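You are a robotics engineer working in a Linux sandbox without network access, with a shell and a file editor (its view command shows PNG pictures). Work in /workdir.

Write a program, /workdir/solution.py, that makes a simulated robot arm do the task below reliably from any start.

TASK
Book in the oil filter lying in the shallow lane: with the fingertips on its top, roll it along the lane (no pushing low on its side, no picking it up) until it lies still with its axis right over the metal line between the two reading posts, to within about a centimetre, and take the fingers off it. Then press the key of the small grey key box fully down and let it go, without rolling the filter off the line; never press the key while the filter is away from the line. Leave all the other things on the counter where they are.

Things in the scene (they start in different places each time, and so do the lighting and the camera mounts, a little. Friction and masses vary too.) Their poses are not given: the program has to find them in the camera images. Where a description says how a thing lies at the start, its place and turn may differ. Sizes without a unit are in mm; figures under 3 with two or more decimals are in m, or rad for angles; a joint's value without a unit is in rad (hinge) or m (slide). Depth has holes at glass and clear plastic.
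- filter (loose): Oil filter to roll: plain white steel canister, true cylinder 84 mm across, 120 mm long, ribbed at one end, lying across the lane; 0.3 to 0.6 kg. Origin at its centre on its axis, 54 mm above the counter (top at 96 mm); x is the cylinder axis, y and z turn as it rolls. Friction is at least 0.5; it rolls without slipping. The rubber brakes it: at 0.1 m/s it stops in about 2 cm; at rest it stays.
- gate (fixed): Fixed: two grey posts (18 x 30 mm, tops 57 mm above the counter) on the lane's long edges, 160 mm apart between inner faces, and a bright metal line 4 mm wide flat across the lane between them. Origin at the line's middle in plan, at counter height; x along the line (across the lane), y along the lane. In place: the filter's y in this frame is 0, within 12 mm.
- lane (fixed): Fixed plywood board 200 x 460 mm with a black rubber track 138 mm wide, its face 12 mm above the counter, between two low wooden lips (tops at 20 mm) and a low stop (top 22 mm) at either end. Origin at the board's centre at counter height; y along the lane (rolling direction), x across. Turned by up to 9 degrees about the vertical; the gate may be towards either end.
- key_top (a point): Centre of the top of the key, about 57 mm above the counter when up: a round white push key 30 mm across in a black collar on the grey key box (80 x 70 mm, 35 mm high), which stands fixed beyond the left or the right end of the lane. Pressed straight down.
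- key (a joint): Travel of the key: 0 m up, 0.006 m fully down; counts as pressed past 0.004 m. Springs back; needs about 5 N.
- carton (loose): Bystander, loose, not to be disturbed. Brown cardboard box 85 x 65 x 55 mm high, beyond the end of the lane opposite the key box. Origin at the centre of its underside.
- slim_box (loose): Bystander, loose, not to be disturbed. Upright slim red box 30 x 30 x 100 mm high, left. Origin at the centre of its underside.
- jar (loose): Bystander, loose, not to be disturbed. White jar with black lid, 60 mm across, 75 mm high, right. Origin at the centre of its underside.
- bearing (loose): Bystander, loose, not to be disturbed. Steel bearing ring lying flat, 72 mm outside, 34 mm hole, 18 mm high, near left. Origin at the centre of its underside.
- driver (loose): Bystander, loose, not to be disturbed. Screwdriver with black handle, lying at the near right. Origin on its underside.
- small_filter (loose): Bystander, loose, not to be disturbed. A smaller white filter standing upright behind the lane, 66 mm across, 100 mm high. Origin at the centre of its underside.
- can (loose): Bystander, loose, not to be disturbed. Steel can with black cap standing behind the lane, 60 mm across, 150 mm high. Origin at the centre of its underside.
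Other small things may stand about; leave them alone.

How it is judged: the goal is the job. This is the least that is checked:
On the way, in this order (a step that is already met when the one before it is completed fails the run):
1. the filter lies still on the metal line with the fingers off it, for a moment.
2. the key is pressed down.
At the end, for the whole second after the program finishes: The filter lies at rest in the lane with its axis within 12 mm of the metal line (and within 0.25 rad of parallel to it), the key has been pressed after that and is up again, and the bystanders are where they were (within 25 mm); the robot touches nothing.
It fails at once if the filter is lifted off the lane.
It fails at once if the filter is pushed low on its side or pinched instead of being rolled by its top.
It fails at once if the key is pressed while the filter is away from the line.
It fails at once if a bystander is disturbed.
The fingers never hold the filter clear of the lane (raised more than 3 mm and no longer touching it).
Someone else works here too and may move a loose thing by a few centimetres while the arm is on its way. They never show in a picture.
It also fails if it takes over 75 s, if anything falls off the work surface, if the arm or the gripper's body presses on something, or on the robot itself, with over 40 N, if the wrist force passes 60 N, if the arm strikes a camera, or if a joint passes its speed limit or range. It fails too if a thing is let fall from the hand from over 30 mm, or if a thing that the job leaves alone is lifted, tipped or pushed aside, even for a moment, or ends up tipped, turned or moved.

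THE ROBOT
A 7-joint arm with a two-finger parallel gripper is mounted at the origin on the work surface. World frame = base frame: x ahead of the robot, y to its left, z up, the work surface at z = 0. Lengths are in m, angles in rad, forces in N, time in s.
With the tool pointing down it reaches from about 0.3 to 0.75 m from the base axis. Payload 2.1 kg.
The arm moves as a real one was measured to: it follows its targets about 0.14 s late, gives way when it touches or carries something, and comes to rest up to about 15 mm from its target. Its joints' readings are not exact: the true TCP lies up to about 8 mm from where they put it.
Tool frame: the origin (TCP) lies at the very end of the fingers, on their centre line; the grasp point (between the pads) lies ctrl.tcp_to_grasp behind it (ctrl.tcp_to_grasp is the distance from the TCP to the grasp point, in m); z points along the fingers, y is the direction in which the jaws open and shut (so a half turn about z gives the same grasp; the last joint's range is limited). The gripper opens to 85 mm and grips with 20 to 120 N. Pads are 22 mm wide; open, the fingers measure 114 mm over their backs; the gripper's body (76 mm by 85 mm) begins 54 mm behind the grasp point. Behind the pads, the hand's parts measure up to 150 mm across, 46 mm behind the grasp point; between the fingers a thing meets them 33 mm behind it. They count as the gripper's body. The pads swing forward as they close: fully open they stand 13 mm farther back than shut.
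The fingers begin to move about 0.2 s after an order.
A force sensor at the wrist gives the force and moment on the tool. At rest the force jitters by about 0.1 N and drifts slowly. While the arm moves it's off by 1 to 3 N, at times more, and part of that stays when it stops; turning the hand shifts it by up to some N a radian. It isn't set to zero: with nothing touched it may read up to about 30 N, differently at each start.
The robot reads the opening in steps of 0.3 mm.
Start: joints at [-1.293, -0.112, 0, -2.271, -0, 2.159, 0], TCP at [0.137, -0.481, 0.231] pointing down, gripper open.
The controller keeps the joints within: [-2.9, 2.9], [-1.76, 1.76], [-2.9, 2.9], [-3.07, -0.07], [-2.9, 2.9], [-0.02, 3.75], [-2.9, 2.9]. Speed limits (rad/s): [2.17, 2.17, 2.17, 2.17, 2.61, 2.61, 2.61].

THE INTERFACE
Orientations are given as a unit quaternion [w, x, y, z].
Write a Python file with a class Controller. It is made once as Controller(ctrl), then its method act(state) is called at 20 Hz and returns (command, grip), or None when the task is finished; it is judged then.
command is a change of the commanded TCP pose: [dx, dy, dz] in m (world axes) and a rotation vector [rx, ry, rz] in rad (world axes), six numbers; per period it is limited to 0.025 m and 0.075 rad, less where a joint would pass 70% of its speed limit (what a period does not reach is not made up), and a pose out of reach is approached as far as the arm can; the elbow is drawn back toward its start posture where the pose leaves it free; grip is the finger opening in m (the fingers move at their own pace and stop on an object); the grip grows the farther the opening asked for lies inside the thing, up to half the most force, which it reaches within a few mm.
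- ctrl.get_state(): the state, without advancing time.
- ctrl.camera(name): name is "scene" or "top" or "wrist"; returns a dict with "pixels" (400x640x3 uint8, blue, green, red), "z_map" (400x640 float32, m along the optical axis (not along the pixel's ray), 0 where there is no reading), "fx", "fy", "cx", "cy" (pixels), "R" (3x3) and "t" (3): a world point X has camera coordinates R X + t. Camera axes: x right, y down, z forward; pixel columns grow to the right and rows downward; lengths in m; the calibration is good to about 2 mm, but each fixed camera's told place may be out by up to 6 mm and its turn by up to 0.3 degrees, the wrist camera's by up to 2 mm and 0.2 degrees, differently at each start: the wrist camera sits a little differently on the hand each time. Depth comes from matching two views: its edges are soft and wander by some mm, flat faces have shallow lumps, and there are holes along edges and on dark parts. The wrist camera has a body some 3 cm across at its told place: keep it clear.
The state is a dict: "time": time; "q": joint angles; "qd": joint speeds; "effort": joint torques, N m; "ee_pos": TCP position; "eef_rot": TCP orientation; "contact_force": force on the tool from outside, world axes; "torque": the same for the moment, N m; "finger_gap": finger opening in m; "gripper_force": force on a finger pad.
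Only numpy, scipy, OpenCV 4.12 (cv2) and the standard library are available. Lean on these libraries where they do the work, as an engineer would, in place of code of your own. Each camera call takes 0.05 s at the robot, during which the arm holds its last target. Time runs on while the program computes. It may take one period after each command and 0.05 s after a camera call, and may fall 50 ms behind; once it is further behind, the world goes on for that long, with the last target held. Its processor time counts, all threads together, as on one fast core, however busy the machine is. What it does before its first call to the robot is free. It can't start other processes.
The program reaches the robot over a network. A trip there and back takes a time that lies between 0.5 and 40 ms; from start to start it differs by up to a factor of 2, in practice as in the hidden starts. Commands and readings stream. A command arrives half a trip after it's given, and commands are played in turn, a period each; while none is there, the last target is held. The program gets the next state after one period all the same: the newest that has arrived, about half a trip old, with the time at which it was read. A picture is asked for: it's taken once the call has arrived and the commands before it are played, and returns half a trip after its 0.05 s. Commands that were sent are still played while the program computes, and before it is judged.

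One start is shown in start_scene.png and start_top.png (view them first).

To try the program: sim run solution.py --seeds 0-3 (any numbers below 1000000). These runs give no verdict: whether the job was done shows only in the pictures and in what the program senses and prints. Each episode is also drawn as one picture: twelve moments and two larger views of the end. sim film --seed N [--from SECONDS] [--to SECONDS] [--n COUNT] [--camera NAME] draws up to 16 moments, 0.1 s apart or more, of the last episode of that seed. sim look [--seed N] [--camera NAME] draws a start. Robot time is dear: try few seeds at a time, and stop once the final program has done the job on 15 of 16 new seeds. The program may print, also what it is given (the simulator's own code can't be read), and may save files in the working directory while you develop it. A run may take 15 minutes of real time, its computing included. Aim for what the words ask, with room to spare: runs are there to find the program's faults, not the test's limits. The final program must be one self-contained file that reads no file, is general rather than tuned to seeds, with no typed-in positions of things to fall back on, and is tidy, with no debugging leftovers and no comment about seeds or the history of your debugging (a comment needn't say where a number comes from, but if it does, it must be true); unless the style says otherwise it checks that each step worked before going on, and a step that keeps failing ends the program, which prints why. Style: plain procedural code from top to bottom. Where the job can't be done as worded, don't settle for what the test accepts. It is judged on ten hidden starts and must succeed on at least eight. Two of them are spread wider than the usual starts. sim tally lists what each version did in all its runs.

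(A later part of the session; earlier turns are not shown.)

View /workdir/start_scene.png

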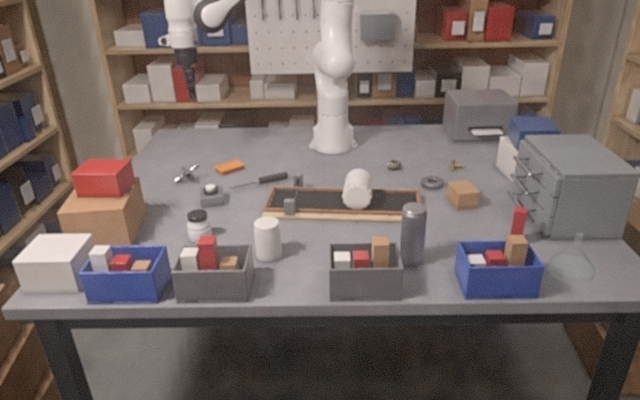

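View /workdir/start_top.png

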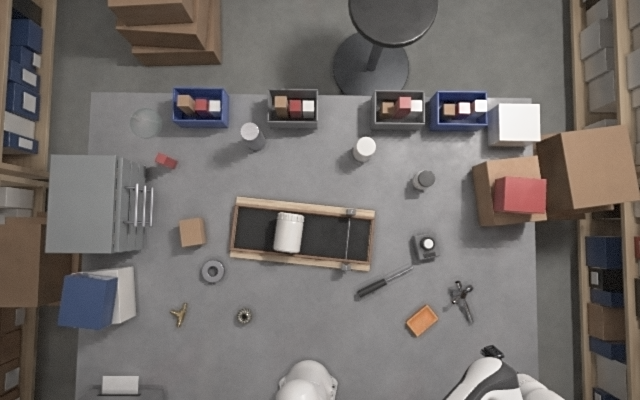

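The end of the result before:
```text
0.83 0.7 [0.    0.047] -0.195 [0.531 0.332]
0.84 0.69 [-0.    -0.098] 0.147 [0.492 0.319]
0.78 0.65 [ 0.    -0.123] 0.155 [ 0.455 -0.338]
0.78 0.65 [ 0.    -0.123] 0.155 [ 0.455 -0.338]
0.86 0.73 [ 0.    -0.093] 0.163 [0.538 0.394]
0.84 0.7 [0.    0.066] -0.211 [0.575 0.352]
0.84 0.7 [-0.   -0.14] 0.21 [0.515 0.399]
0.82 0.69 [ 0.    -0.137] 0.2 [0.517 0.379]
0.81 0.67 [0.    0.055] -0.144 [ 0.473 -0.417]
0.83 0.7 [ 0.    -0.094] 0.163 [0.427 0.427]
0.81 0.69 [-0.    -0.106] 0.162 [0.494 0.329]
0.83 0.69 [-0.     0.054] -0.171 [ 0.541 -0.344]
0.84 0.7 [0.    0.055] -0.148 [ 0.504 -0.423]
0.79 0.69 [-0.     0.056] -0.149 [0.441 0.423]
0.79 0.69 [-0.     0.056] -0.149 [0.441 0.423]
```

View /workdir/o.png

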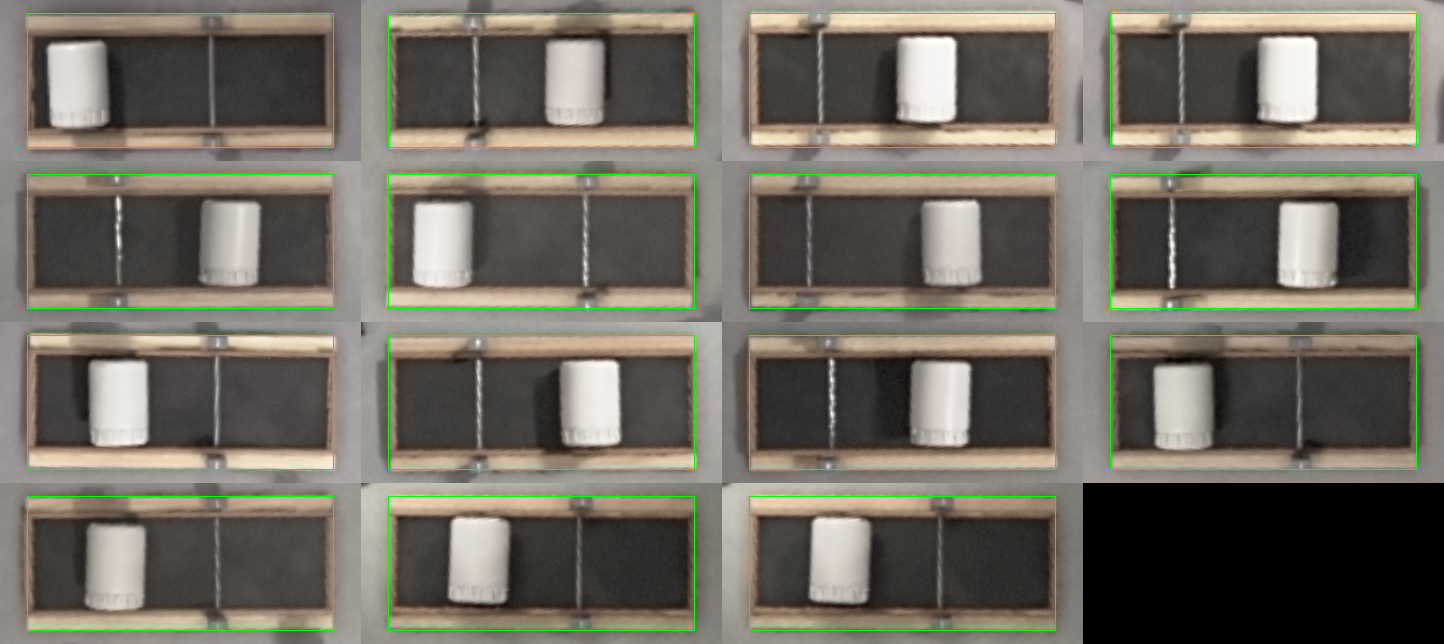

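```bash
cd /workdir; cat solution.py dbg_tail.py > dbg.py; for s in 20 22; do sim run dbg.py --seeds $s | grep -v "find_gate\|measure_gate" | cut -c1-110; done; sed -n 1,60p solution.py; sed -n '/- moving/,$p' solution.py
```

```text
seed 20: ran (45.73 s, 0.24 s of it while the program computed)
  peaks (forces smoothed over 0.04 s; joint_speed as a share of its limit): {'wrist_N': 14.41, 'joint_speed': 
  printed:
    0.00 find_key [531. 332.] 
    0.00 key_hand_yaw [0.] 
    0.00 find_filter [-194.5] 
    3.42 measure_filter [-192.6   97.9   39.6]  tip [  -8.  -111.3] z 208.9
    5.00 measure_filter [-193.7   97.4   31.4]  tip [  -4.6 -211.8] z 112.0
    6.64 measure_filter [-194.9   97.1   30.1]  tip [  -1.8 -214.9] z 93.6
       stroke Fz 4.4..13.2 |Fx| 5.9 endz 93.4
    11.63 measure_filter [-156.3   97.3   30. ]  tip [  -1.2 -178. ] z 112.2
    12.83 measure_filter [-156.3   97.1   30.4]  tip [  -2.2 -175. ] z 94.0
       stroke Fz 3.2..12.2 |Fx| 4.8 endz 92.8
    17.33 measure_filter [-116.6   97.3   22.8]  tip [   0.8 -135.4] z 110.8
    18.52 measure_filter [-116.5   97.1   32.3]  tip [  -2.8 -134.7] z 94.2
       stroke Fz 3.3..12.8 |Fx| 6.0 endz 93.0
    22.97 measure_filter [-78.2  97.3  26. ]  tip [  0.7 -96.6] z 110.9
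    24.11 measure_filter [-78.2  97.1  31.4]  tip [ -3.1 -96. ] z 94.3
       stroke Fz 3.3..12.5 |Fx| 5.7 endz 92.6
    28.56 measure_filter [-38.9  97.3  24.1]  tip [  0.6 -58.4] z 111.3
    29.76 measure_filter [-38.7  97.1  27.7]  tip [ -3.  -58.2] z 93.8
       stroke Fz 3.3..12.7 |Fx| 5.7 endz 93.0
    34.10 measure_filter [ 1.5 97.1 22.3]  tip [0.8 1.3] z 111.3
    34.79 measure_filter [ 1.5 97.1 26.9]  tip [0.9 1.3] z 110.7
    37.63 measure_key [528.5 345.   59.8] 
    38.93 find_filter [1.5] 
    44.23 measure_key [529.  345.   59.7] 
    44.23 find_filter [1.5] 
    Booked in: the filter lies 1 mm from the line and the key has been pressed.
    tag 114268
seed 20 drawn, picture: /workdir/pics/film_21_20.png
1 run
seed 22: ran (39.44 s, 0.25 s of it while the program computed)
  peaks (forces smoothed over 0.04 s; joint_speed as a share of its limit): {'wrist_N': 14.79, 'joint_speed': 
  printed:
    0.00 find_key [ 472.8 -417.3] 
    0.00 key_hand_yaw [52.4] 
    0.00 find_filter [-143.5] 
    3.32 measure_filter [-143.7   94.    23.8]  tip [ -5.7 -80.4] z 209.1
    4.83 measure_filter [-143.7   94.5   29.5]  tip [  -4.3 -160.8] z 108.0
    5.86 measure_filter [-144.    94.5   25.6]  tip [  -1.6 -161.5] z 94.2
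       stroke Fz 3.0..13.2 |Fx| 6.1 endz 93.7
    11.28 measure_filter [-108.5   94.5   22.9]  tip [  -1.1 -128.4] z 109.0
    12.27 measure_filter [-108.6   94.4   32.3]  tip [  -2.7 -125.6] z 94.5
       stroke Fz 3.9..11.6 |Fx| 3.9 endz 93.1
    16.55 measure_filter [-72.4  94.4  18.5]  tip [  1.4 -87.9] z 107.9
    17.52 measure_filter [-72.6  94.4  26.8]  tip [ -2.4 -87.8] z 94.8
       stroke Fz 3.3..13.6 |Fx| 6.9 endz 92.8
    22.26 measure_filter [-35.5  94.5  23.7]  tip [  1. -53.] z 108.2
    23.24 measure_filter [-35.5  94.4  24.6]  tip [ -2.8 -52.4] z 94.4
       stroke Fz 3.7..12.8 |Fx| 4.6 endz 93.4
    27.38 measure_filter [-0.4 94.4 22.9]  tip [1.  2.7] z 108.8
    28.06 measure_filter [-0.4 94.4 23.4]  tip [1.1 2.7] z 107.9
    31.39 measure_key [ 481.8 -410.8   55.7] 
    32.92 find_filter [0.5] 
    37.96 measure_key [ 481.8 -410.8   55.9] 
    37.96 find_filter [0.5] 
    Booked in: the filter lies 0 mm from the line and the key has been pressed.
    tag 46613
seed 22 drawn, picture: /workdir/pics/film_22_22.png
1 run
"""Roll the oil filter onto the metal line with the fingertips, then press the key.

The overhead camera finds the lane, the line, the filter and the key; the wrist
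camera measures them closely. The shut fingertips roll the filter in short strokes
that stay on its crown, and it is measured anew before every stroke.

The job is written from top to bottom in book_in(). Functions that move the arm are
generators: each yield is one control period. Lengths are in m, forces in N.
"""
from types import SimpleNamespace

import cv2
import numpy as np
from scipy import ndimage, optimize
from scipy.spatial.transform import Rotation

# Sizes of the things
RADIUS = 0.042
TRACK_Z = 0.012
AXIS_Z = TRACK_Z + RADIUS
TRACK_HALF = (0.069, 0.22)
BOARD_HALF = (0.1, 0.23)
POST_X = 0.089
KEY_Z = 0.057
KEY_RADIUS = 0.015
COLLAR_RADIUS = 0.021
KEY_TRAVEL = 0.006

# The robot
PERIOD = 0.05
REACH = (0.3, 0.75)
TIP_HALF = 0.0065               # half the thickness of the two shut fingertips
STICTION = 0.005                # how far the target must lead before the arm starts to sink
UP = np.array([0.0, 0.0, 1.0])

# How the job is done
SURVEY_Z = 0.21                 # TCP height from which the line is measured
KEY_VIEW_Z = 0.17               # TCP height from which the key is measured
HOVER = 0.014                   # clearance under the fingertips before a touch
CROWN_ANGLE = np.radians(20)    # planned contact stays this close to the filter's top
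HALF_STROKE = TIP_HALF + RADIUS * CROWN_ANGLE
TOUCH_FORCE = 2.5
ROLL_FORCE = (7.0, 11.0)        # band in which the pressure is held while rolling
KEY_FORCE = 12.0
FORCE_LIMIT = 28.0
ON_LINE_CLOSE = 0.004           # wrist camera: rolling ends within this
ON_LINE_OVERHEAD = 0.008        # overhead camera: the key is pressed only within this
MAX_SKEW = 0.2
ROUGH = (0.01, 0.01, 0.005)     # tolerances of a move in x, y, z
OVER_FILTER = (0.008, 0.003, 0.005)
OVER_KEY = (0.002, 0.002, 0.005)
TRIES = 3
ROLL_DEADLINE = 58.0            # s; the key takes the rest of the time allowed


class Failure(Exception):
    """A step did not work; the message says why."""


def require(condition, why):
# ---------------------------------------------------------------- moving

def tick(arm, shift=(0, 0, 0), turn=0.0):
    """One control period, fingers shut."""
    arm.target = arm.target + shift
    arm.yaw += turn
    yield np.append(shift, turn * UP), 0.0


def wait(arm, seconds):
    for _ in range(round(seconds / PERIOD)):
        yield from tick(arm)


def ease(seconds):
    """Fractions from 0 to 1, one per period, with a soft start and stop."""
    return (1 - np.cos(np.linspace(0, np.pi, round(seconds / PERIOD) + 1))) / 2


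def glide(arm, shift, turn=0.0):
    """Shift the target, and turn it about the vertical, smoothly."""
    seconds = max(0.35, 3.0 * np.sqrt(np.linalg.norm(shift)), 1.4 * abs(turn))
    for part in np.diff(ease(seconds)):
        yield from tick(arm, part * shift, part * turn)


def move_to(arm, goal, yaw, tolerance):
    """Glide to the goal, then trim away the sag until within the tolerance."""
    yield from glide(arm, goal + arm.trim - arm.target, yaw - arm.yaw)
    yield from wait(arm, 0.25)
    for _ in range(60):
        error = goal - arm.pos
        if np.all(np.abs(error) < tolerance) and arm.speed < 0.012:
            break
        yield from tick(arm, np.clip(0.13 * error, -0.002, 0.002))
    require(np.all(np.abs(goal - arm.pos) < np.add(tolerance, 0.003)), "the arm does not reach its goal")
    arm.trim = arm.target - goal


def zero_force(arm):
    """Take the present wrist force as that of touching nothing."""
    readings = []
    for _ in range(3):
        yield from tick(arm)
        readings.append(arm.force)
    arm.no_load = np.mean(readings, axis=0)


def load(arm):
    """The force on the fingertips."""
    force = arm.force - arm.no_load
    require(np.linalg.norm(force) < FORCE_LIMIT, "the fingers meet too much force")
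    return force


def touch_down(arm, point, force, depth):
    """Sink onto the point until the force is felt; False if it is not within this depth."""
    yield from zero_force(arm)
    for _ in range(160):
        if load(arm)[2] > force:
            return True
        gap = arm.pos[2] - point[2]
        if gap < -depth:
            break
        steer = 0.08 * (point - arm.pos)[:2] if gap > 0.003 else (0, 0)
        yield from tick(arm, np.append(steer, -0.0014 if gap > 0.008 else -0.0007))
    return False


def lift_to(arm, height):
    """Rise straight up until the fingertips are at least this high."""
    if arm.pos[2] < height:
        yield from glide(arm, UP * (height + 0.008 - min(arm.target[2], arm.pos[2])))
    for _ in range(40):
        if arm.pos[2] >= height:
            return
        yield from tick(arm, UP * 0.001)
    raise Failure("the arm does not rise")


# ---------------------------------------------------------------- the job

def hold_force(arm, gate):
    """This period's shift that keeps the rolling pressure and sheds any push along the filter's axis."""
    force = load(arm)
    across = 0.0002 * (force[:2] @ gate[1]) * gate[1]
    rise = 0.00015 * (force[2] - np.clip(force[2], *ROLL_FORCE))
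    return np.clip(np.append(across, rise), -0.001, 0.001)


def stroke_start(gate, y, top, count):
    """Where the fingertips touch for the first of `count` equal strokes from y to the line."""
    ahead, below = tip_on_crown(y / count / 2)
    return np.append(to_world(gate, 0, y + ahead), top - below)


def stroke(arm, gate, y, top, count):
    """Set the fingertips on the filter, roll it towards the line, lift off. Returns its expected place."""
    if (yield from touch_down(arm, stroke_start(gate, y, top, count), TOUCH_FORCE, 0.006)):
        y, _, _ = measure_filter(arm, gate)
        start = roll_at(to_frame(gate, arm.pos)[1] - y)
        if abs(start) < HALF_STROKE + 0.006:
            for _ in range(6):
                yield from tick(arm, hold_force(arm, gate))
            end = np.clip(start - y / count, -HALF_STROKE - 0.001, HALF_STROKE + 0.001)
            way = np.sign(end - start)
            roll = start + (end - start) * ease(0.7 + 35 * abs(end - start))
            ahead, below = tip_on_crown(roll)
            # Past the top the surface falls away, and the arm must be led down after it.
            below += STICTION * np.clip(roll * way / TIP_HALF, 0, 1)
            for along, down in zip(np.diff(roll + ahead), np.diff(below)):
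                yield from tick(arm, np.append(along * gate[2], -down) + hold_force(arm, gate))
            yield from wait(arm, 0.25)
            # Make up what the joints' friction has held back.
            finish = y + end - start + ahead[-1]
            for _ in range(15):
                if (finish - to_frame(gate, arm.pos)[1]) * way < 0.003:
                    break
                yield from tick(arm, np.append(0.0006 * way * gate[2], 0) + hold_force(arm, gate))
            y += end - start
    yield from lift_to(arm, top + 0.007)
    return y


def roll_to_line(arm, gate):
    """Roll the filter until it lies still on the line with the fingers off it."""
    y, top, _ = measure_filter(arm, gate)
    before, setbacks = np.inf, 0
    while True:
        require(arm.time < ROLL_DEADLINE, "there is no time left to roll the filter")
        expected, count = y, max(1, np.ceil((abs(y) - 0.001) / (2 * HALF_STROKE)))
        hover = np.append(stroke_start(gate, y, top, count)[:2], top + HOVER)
        yield from move_to(arm, hover, yaw_of(gate), OVER_FILTER)
        y, top, skew = measure_filter(arm, gate)
        require(abs(skew) < MAX_SKEW, "the filter lies askew in the lane")
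        if abs(y) < ON_LINE_CLOSE:
            yield from wait(arm, 0.6)
            again, top, _ = measure_filter(arm, gate)
            if abs(again - y) < 0.001:
                return
            y = again
        elif abs(y - expected) < 0.005:
            setbacks += abs(y) > before - 0.001
            require(setbacks <= TRIES, "the strokes do not bring the filter nearer to the line")
            before = abs(y)
            y = yield from stroke(arm, gate, y, top, count)


def press_key(arm, key):
    """Press the key to its stop and let it go. True if it went fully down."""
    felt = yield from touch_down(arm, key, KEY_FORCE, KEY_TRAVEL + 0.008)
    yield from wait(arm, 0.3)
    down = felt and load(arm)[2] > 0.7 * KEY_FORCE and key[2] - arm.pos[2] > KEY_TRAVEL / 2
    yield from lift_to(arm, key[2] + HOVER)
    return down


def book_in(arm):
    # Find everything from overhead while the arm is out of the picture.
    top = arm.ctrl.camera("top")
    lane = find_lane(top)
    top_gate = find_gate(top, lane)
    top_key = find_key(top, lane)
    key_yaw = key_hand_yaw(top, lane, top_key)
    y = find_filter(top, lane, top_gate)

    # Turn the jaws along the lane and measure the line from above.
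    yield from move_to(arm, np.append(to_world(top_gate, 0, y / 2), SURVEY_Z), yaw_of(lane), ROUGH)
    require(arm.gap < 0.003, "the fingers do not shut")
    gate = measure_gate(arm.ctrl.camera("wrist"), top_gate)

    # Roll the filter onto the line, then go over to the key and press it.
    above_key = np.append(top_key, KEY_VIEW_Z)
    on_line = False
    for _ in range(TRIES):
        if not on_line:
            yield from roll_to_line(arm, gate)
        yield from lift_to(arm, above_key[2] - 0.02)
        yield from move_to(arm, above_key, key_yaw, ROUGH)
        key = measure_key(arm.ctrl.camera("wrist"), top_key)
        yield from move_to(arm, key + UP * HOVER, key_yaw, OVER_KEY)

        # The key is pressed only on a fresh picture of the filter on the line.
        y = find_filter(arm.ctrl.camera("top"), lane, top_gate)
        on_line = abs(y) < ON_LINE_OVERHEAD
        if not on_line:
            yield from lift_to(arm, above_key[2] - 0.02)
            yield from move_to(arm, np.append(to_world(gate, 0, y), SURVEY_Z), yaw_of(gate), ROUGH)
        elif (yield from press_key(arm, key)):
            break
    else:
        raise Failure("the key does not go fully down" if on_line else "the filter does not stay on the line")

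    # Stand clear and check the result.
    yield from move_to(arm, above_key, key_yaw, ROUGH)
    height = measure_key(arm.ctrl.camera("wrist"), top_key)[2]
    require(height > key[2] - KEY_TRAVEL / 2, "the key has not come up again")
    y = find_filter(arm.ctrl.camera("top"), lane, top_gate)
    require(abs(y) < ON_LINE_OVERHEAD + 0.002, "the filter has left the line since the key was pressed")
    print(f"Booked in: the filter lies {1000 * abs(y):.0f} mm from the line and the key has been pressed.")


def run(arm):
    arm.target, arm.trim = arm.pos, np.zeros(3)
    x_axis = arm.rot.apply([1, 0, 0])
    arm.yaw = np.arctan2(x_axis[1], x_axis[0])
    try:
        yield from book_in(arm)
    except Failure as failure:
        print(f"Stopped: {failure}.")
        yield from glide(arm, UP * max(0.0, SURVEY_Z - arm.pos[2]))


class Controller:
    def __init__(self, ctrl):
        self.arm = SimpleNamespace(ctrl=ctrl, pos=None, time=None)
        self.steps = run(self.arm)

    def act(self, state):
        arm, pos = self.arm, np.array(state["ee_pos"])
        arm.speed = 0.0 if arm.pos is None else np.linalg.norm(pos - arm.pos) / max(state["time"] - arm.time, PERIOD)
        arm.pos, arm.time = pos, state["time"]
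        arm.rot = Rotation.from_quat(state["eef_rot"], scalar_first=True)
        arm.force, arm.gap = np.array(state["contact_force"]), state["finger_gap"]
        return next(self.steps, None)
```

```bash
cd /workdir; sim run solution.py --seeds 100-107 | grep -v "printed\|drawn"
```

```text
seed 100: ran (39.17 s, 0.27 s of it while the program computed)
  peaks (forces smoothed over 0.04 s; joint_speed as a share of its limit): {'wrist_N': 14.22, 'joint_speed': 0.26}
    Booked in: the filter lies 3 mm from the line and the key has been pressed.
seed 101: ran (40.7 s, 0.3 s of it while the program computed)
  peaks (forces smoothed over 0.04 s; joint_speed as a share of its limit): {'wrist_N': 14.98, 'joint_speed': 0.26}
    Booked in: the filter lies 1 mm from the line and the key has been pressed.
seed 102: ran (38.28 s, 0.2 s of it while the program computed)
  peaks (forces smoothed over 0.04 s; joint_speed as a share of its limit): {'wrist_N': 14.71, 'joint_speed': 0.28}
    Booked in: the filter lies 0 mm from the line and the key has been pressed.
seed 103: ran (47.96 s, 0.32 s of it while the program computed)
  peaks (forces smoothed over 0.04 s; joint_speed as a share of its limit): {'wrist_N': 15.29, 'joint_speed': 0.26}
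    Booked in: the filter lies 1 mm from the line and the key has been pressed.
seed 104: ran (42.8 s, 0.34 s of it while the program computed)
  peaks (forces smoothed over 0.04 s; joint_speed as a share of its limit): {'wrist_N': 14.22, 'joint_speed': 0.26}
    Booked in: the filter lies 2 mm from the line and the key has been pressed.
seed 105: ran (44.73 s, 0.22 s of it while the program computed)
  peaks (forces smoothed over 0.04 s; joint_speed as a share of its limit): {'wrist_N': 14.34, 'joint_speed': 0.27}
    Booked in: the filter lies 0 mm from the line and the key has been pressed.
seed 106: ran (45.03 s, 0.19 s of it while the program computed)
  peaks (forces smoothed over 0.04 s; joint_speed as a share of its limit): {'wrist_N': 15.12, 'joint_speed': 0.25}
    Booked in: the filter lies 1 mm from the line and the key has been pressed.
seed 107: ran (50.47 s, 0.53 s of it while the program computed)
  peaks (forces smoothed over 0.04 s; joint_speed as a share of its limit): {'wrist_N': 14.73, 'joint_speed': 0.26}
    Booked in: the filter lies 2 mm from the line and the key has been pressed.
8 run
```

```bash
cd /workdir; sim run solution.py --seeds 108-115 | grep -v "printed\|drawn"; sim tally; python3 - <<'E'
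import cv2,glob,numpy as np
T=[]
for s in range(100,116):
    f=sorted(glob.glob(f'pics/film_*_{s}.png'))[-1];a=cv2.imread(f)[675:,600:][80:330,70:530].copy()
    cv2.putText(a,str(s),(5,20),0,.7,(0,255,255),2);T.append(a)
cv2.imwrite('o.png',np.vstack([np.hstack(T[i:i+4]) for i in range(0,16,4)]))
E
```

View /workdir/o.png

```text
seed 108: ran (46.22 s, 0.31 s of it while the program computed)
  peaks (forces smoothed over 0.04 s; joint_speed as a share of its limit): {'wrist_N': 14.47, 'joint_speed': 0.3}
    Booked in: the filter lies 1 mm from the line and the key has been pressed.
seed 109: ran (44.62 s, 0.38 s of it while the program computed)
  peaks (forces smoothed over 0.04 s; joint_speed as a share of its limit): {'wrist_N': 14.79, 'joint_speed': 0.26}
    Booked in: the filter lies 4 mm from the line and the key has been pressed.
seed 110: ran (38.5 s, 0.2 s of it while the program computed)
  peaks (forces smoothed over 0.04 s; joint_speed as a share of its limit): {'wrist_N': 14.56, 'joint_speed': 0.29}
    Booked in: the filter lies 2 mm from the line and the key has been pressed.
seed 111: ran (45.69 s, 0.35 s of it while the program computed)
  peaks (forces smoothed over 0.04 s; joint_speed as a share of its limit): {'wrist_N': 15.39, 'joint_speed': 0.25}
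    Booked in: the filter lies 0 mm from the line and the key has been pressed.
seed 112: ran (47.73 s, 0.27 s of it while the program computed)
  peaks (forces smoothed over 0.04 s; joint_speed as a share of its limit): {'wrist_N': 13.8, 'joint_speed': 0.29}
    Booked in: the filter lies 1 mm from the line and the key has been pressed.
seed 113: ran (38.36 s, 0.4 s of it while the program computed)
  peaks (forces smoothed over 0.04 s; joint_speed as a share of its limit): {'wrist_N': 13.87, 'joint_speed': 0.28}
    Booked in: the filter lies 0 mm from the line and the key has been pressed.
seed 114: ran (39.07 s, 0.35 s of it while the program computed)
  peaks (forces smoothed over 0.04 s; joint_speed as a share of its limit): {'wrist_N': 14.96, 'joint_speed': 0.26}
    Booked in: the filter lies 0 mm from the line and the key has been pressed.
seed 115: ran (44.15 s, 0.26 s of it while the program computed)
  peaks (forces smoothed over 0.04 s; joint_speed as a share of its limit): {'wrist_N': 14.09, 'joint_speed': 0.27}
    Booked in: the filter lies 1 mm from the line and the key has been pressed.
8 run
version 1, cap.py: 4 runs, on seeds 0-3; peak wrist force 0 N, highest fall 0 mm, largest shift of a thing to be left alone 0 mm
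version 2, e1.py: 1 runs, on seeds 0; peak wrist force 15 N, highest fall 0 mm, largest shift of a thing to be left alone 0 mm
version 3, dbg.py: 2 runs, on seeds 0-1; peak wrist force 16 N, highest fall 0 mm, largest shift of a thing to be left alone 0 mm
version 4, dbg.py: 2 runs, on seeds 1-2; peak wrist force 16 N, highest fall 0 mm, largest shift of a thing to be left alone 0 mm
version 5, dbg.py: 6 runs, on seeds 10-15; peak wrist force 14 N, highest fall 0 mm, largest shift of a thing to be left alone 0 mm
version 6, dbg2.py: 1 runs, on seeds 11; peak wrist force 15 N, highest fall 0 mm, largest shift of a thing to be left alone 0 mm
version 7, dbg.py: 4 runs, on seeds 20-23; peak wrist force 16 N, highest fall 0 mm, largest shift of a thing to be left alone 0 mm
version 8, dbg.py: 2 runs, on seeds 20,22; peak wrist force 15 N, highest fall 0 mm, largest shift of a thing to be left alone 0 mm
version 9, solution.py as it stands: 16 runs, on seeds 100-115; peak wrist force 15 N, highest fall 0 mm, largest shift of a thing to be left alone 0 mm
```

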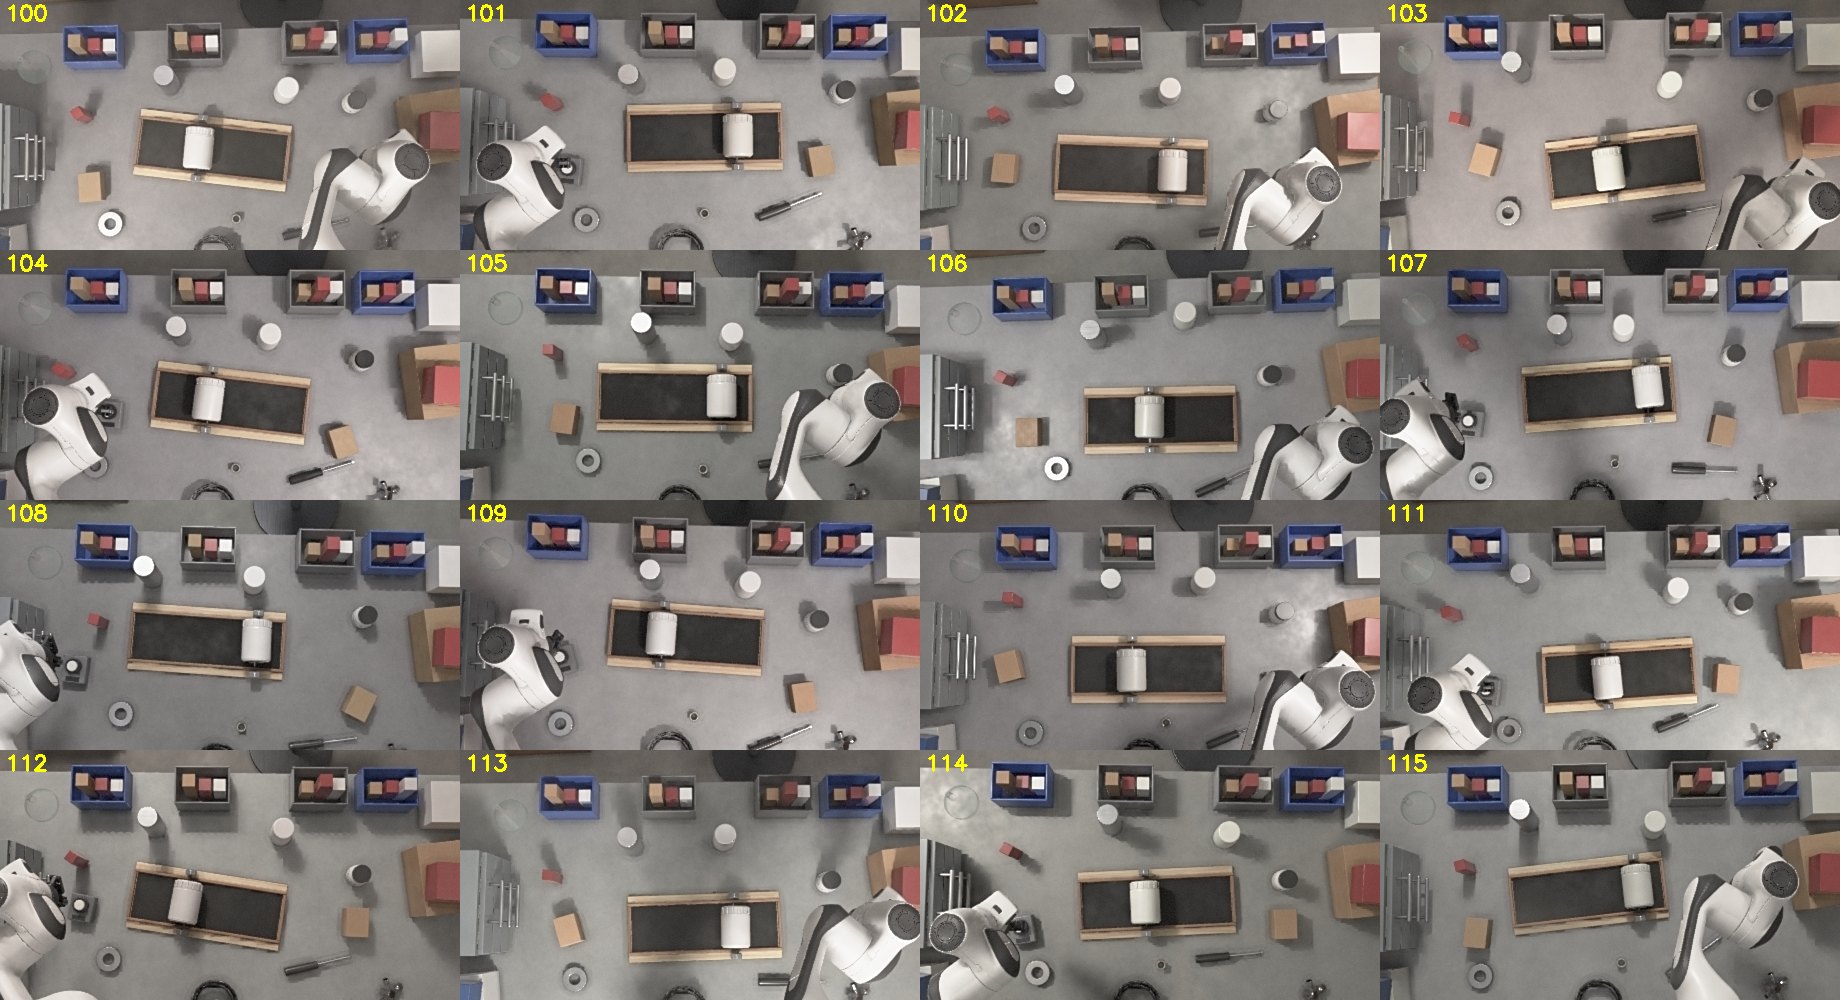

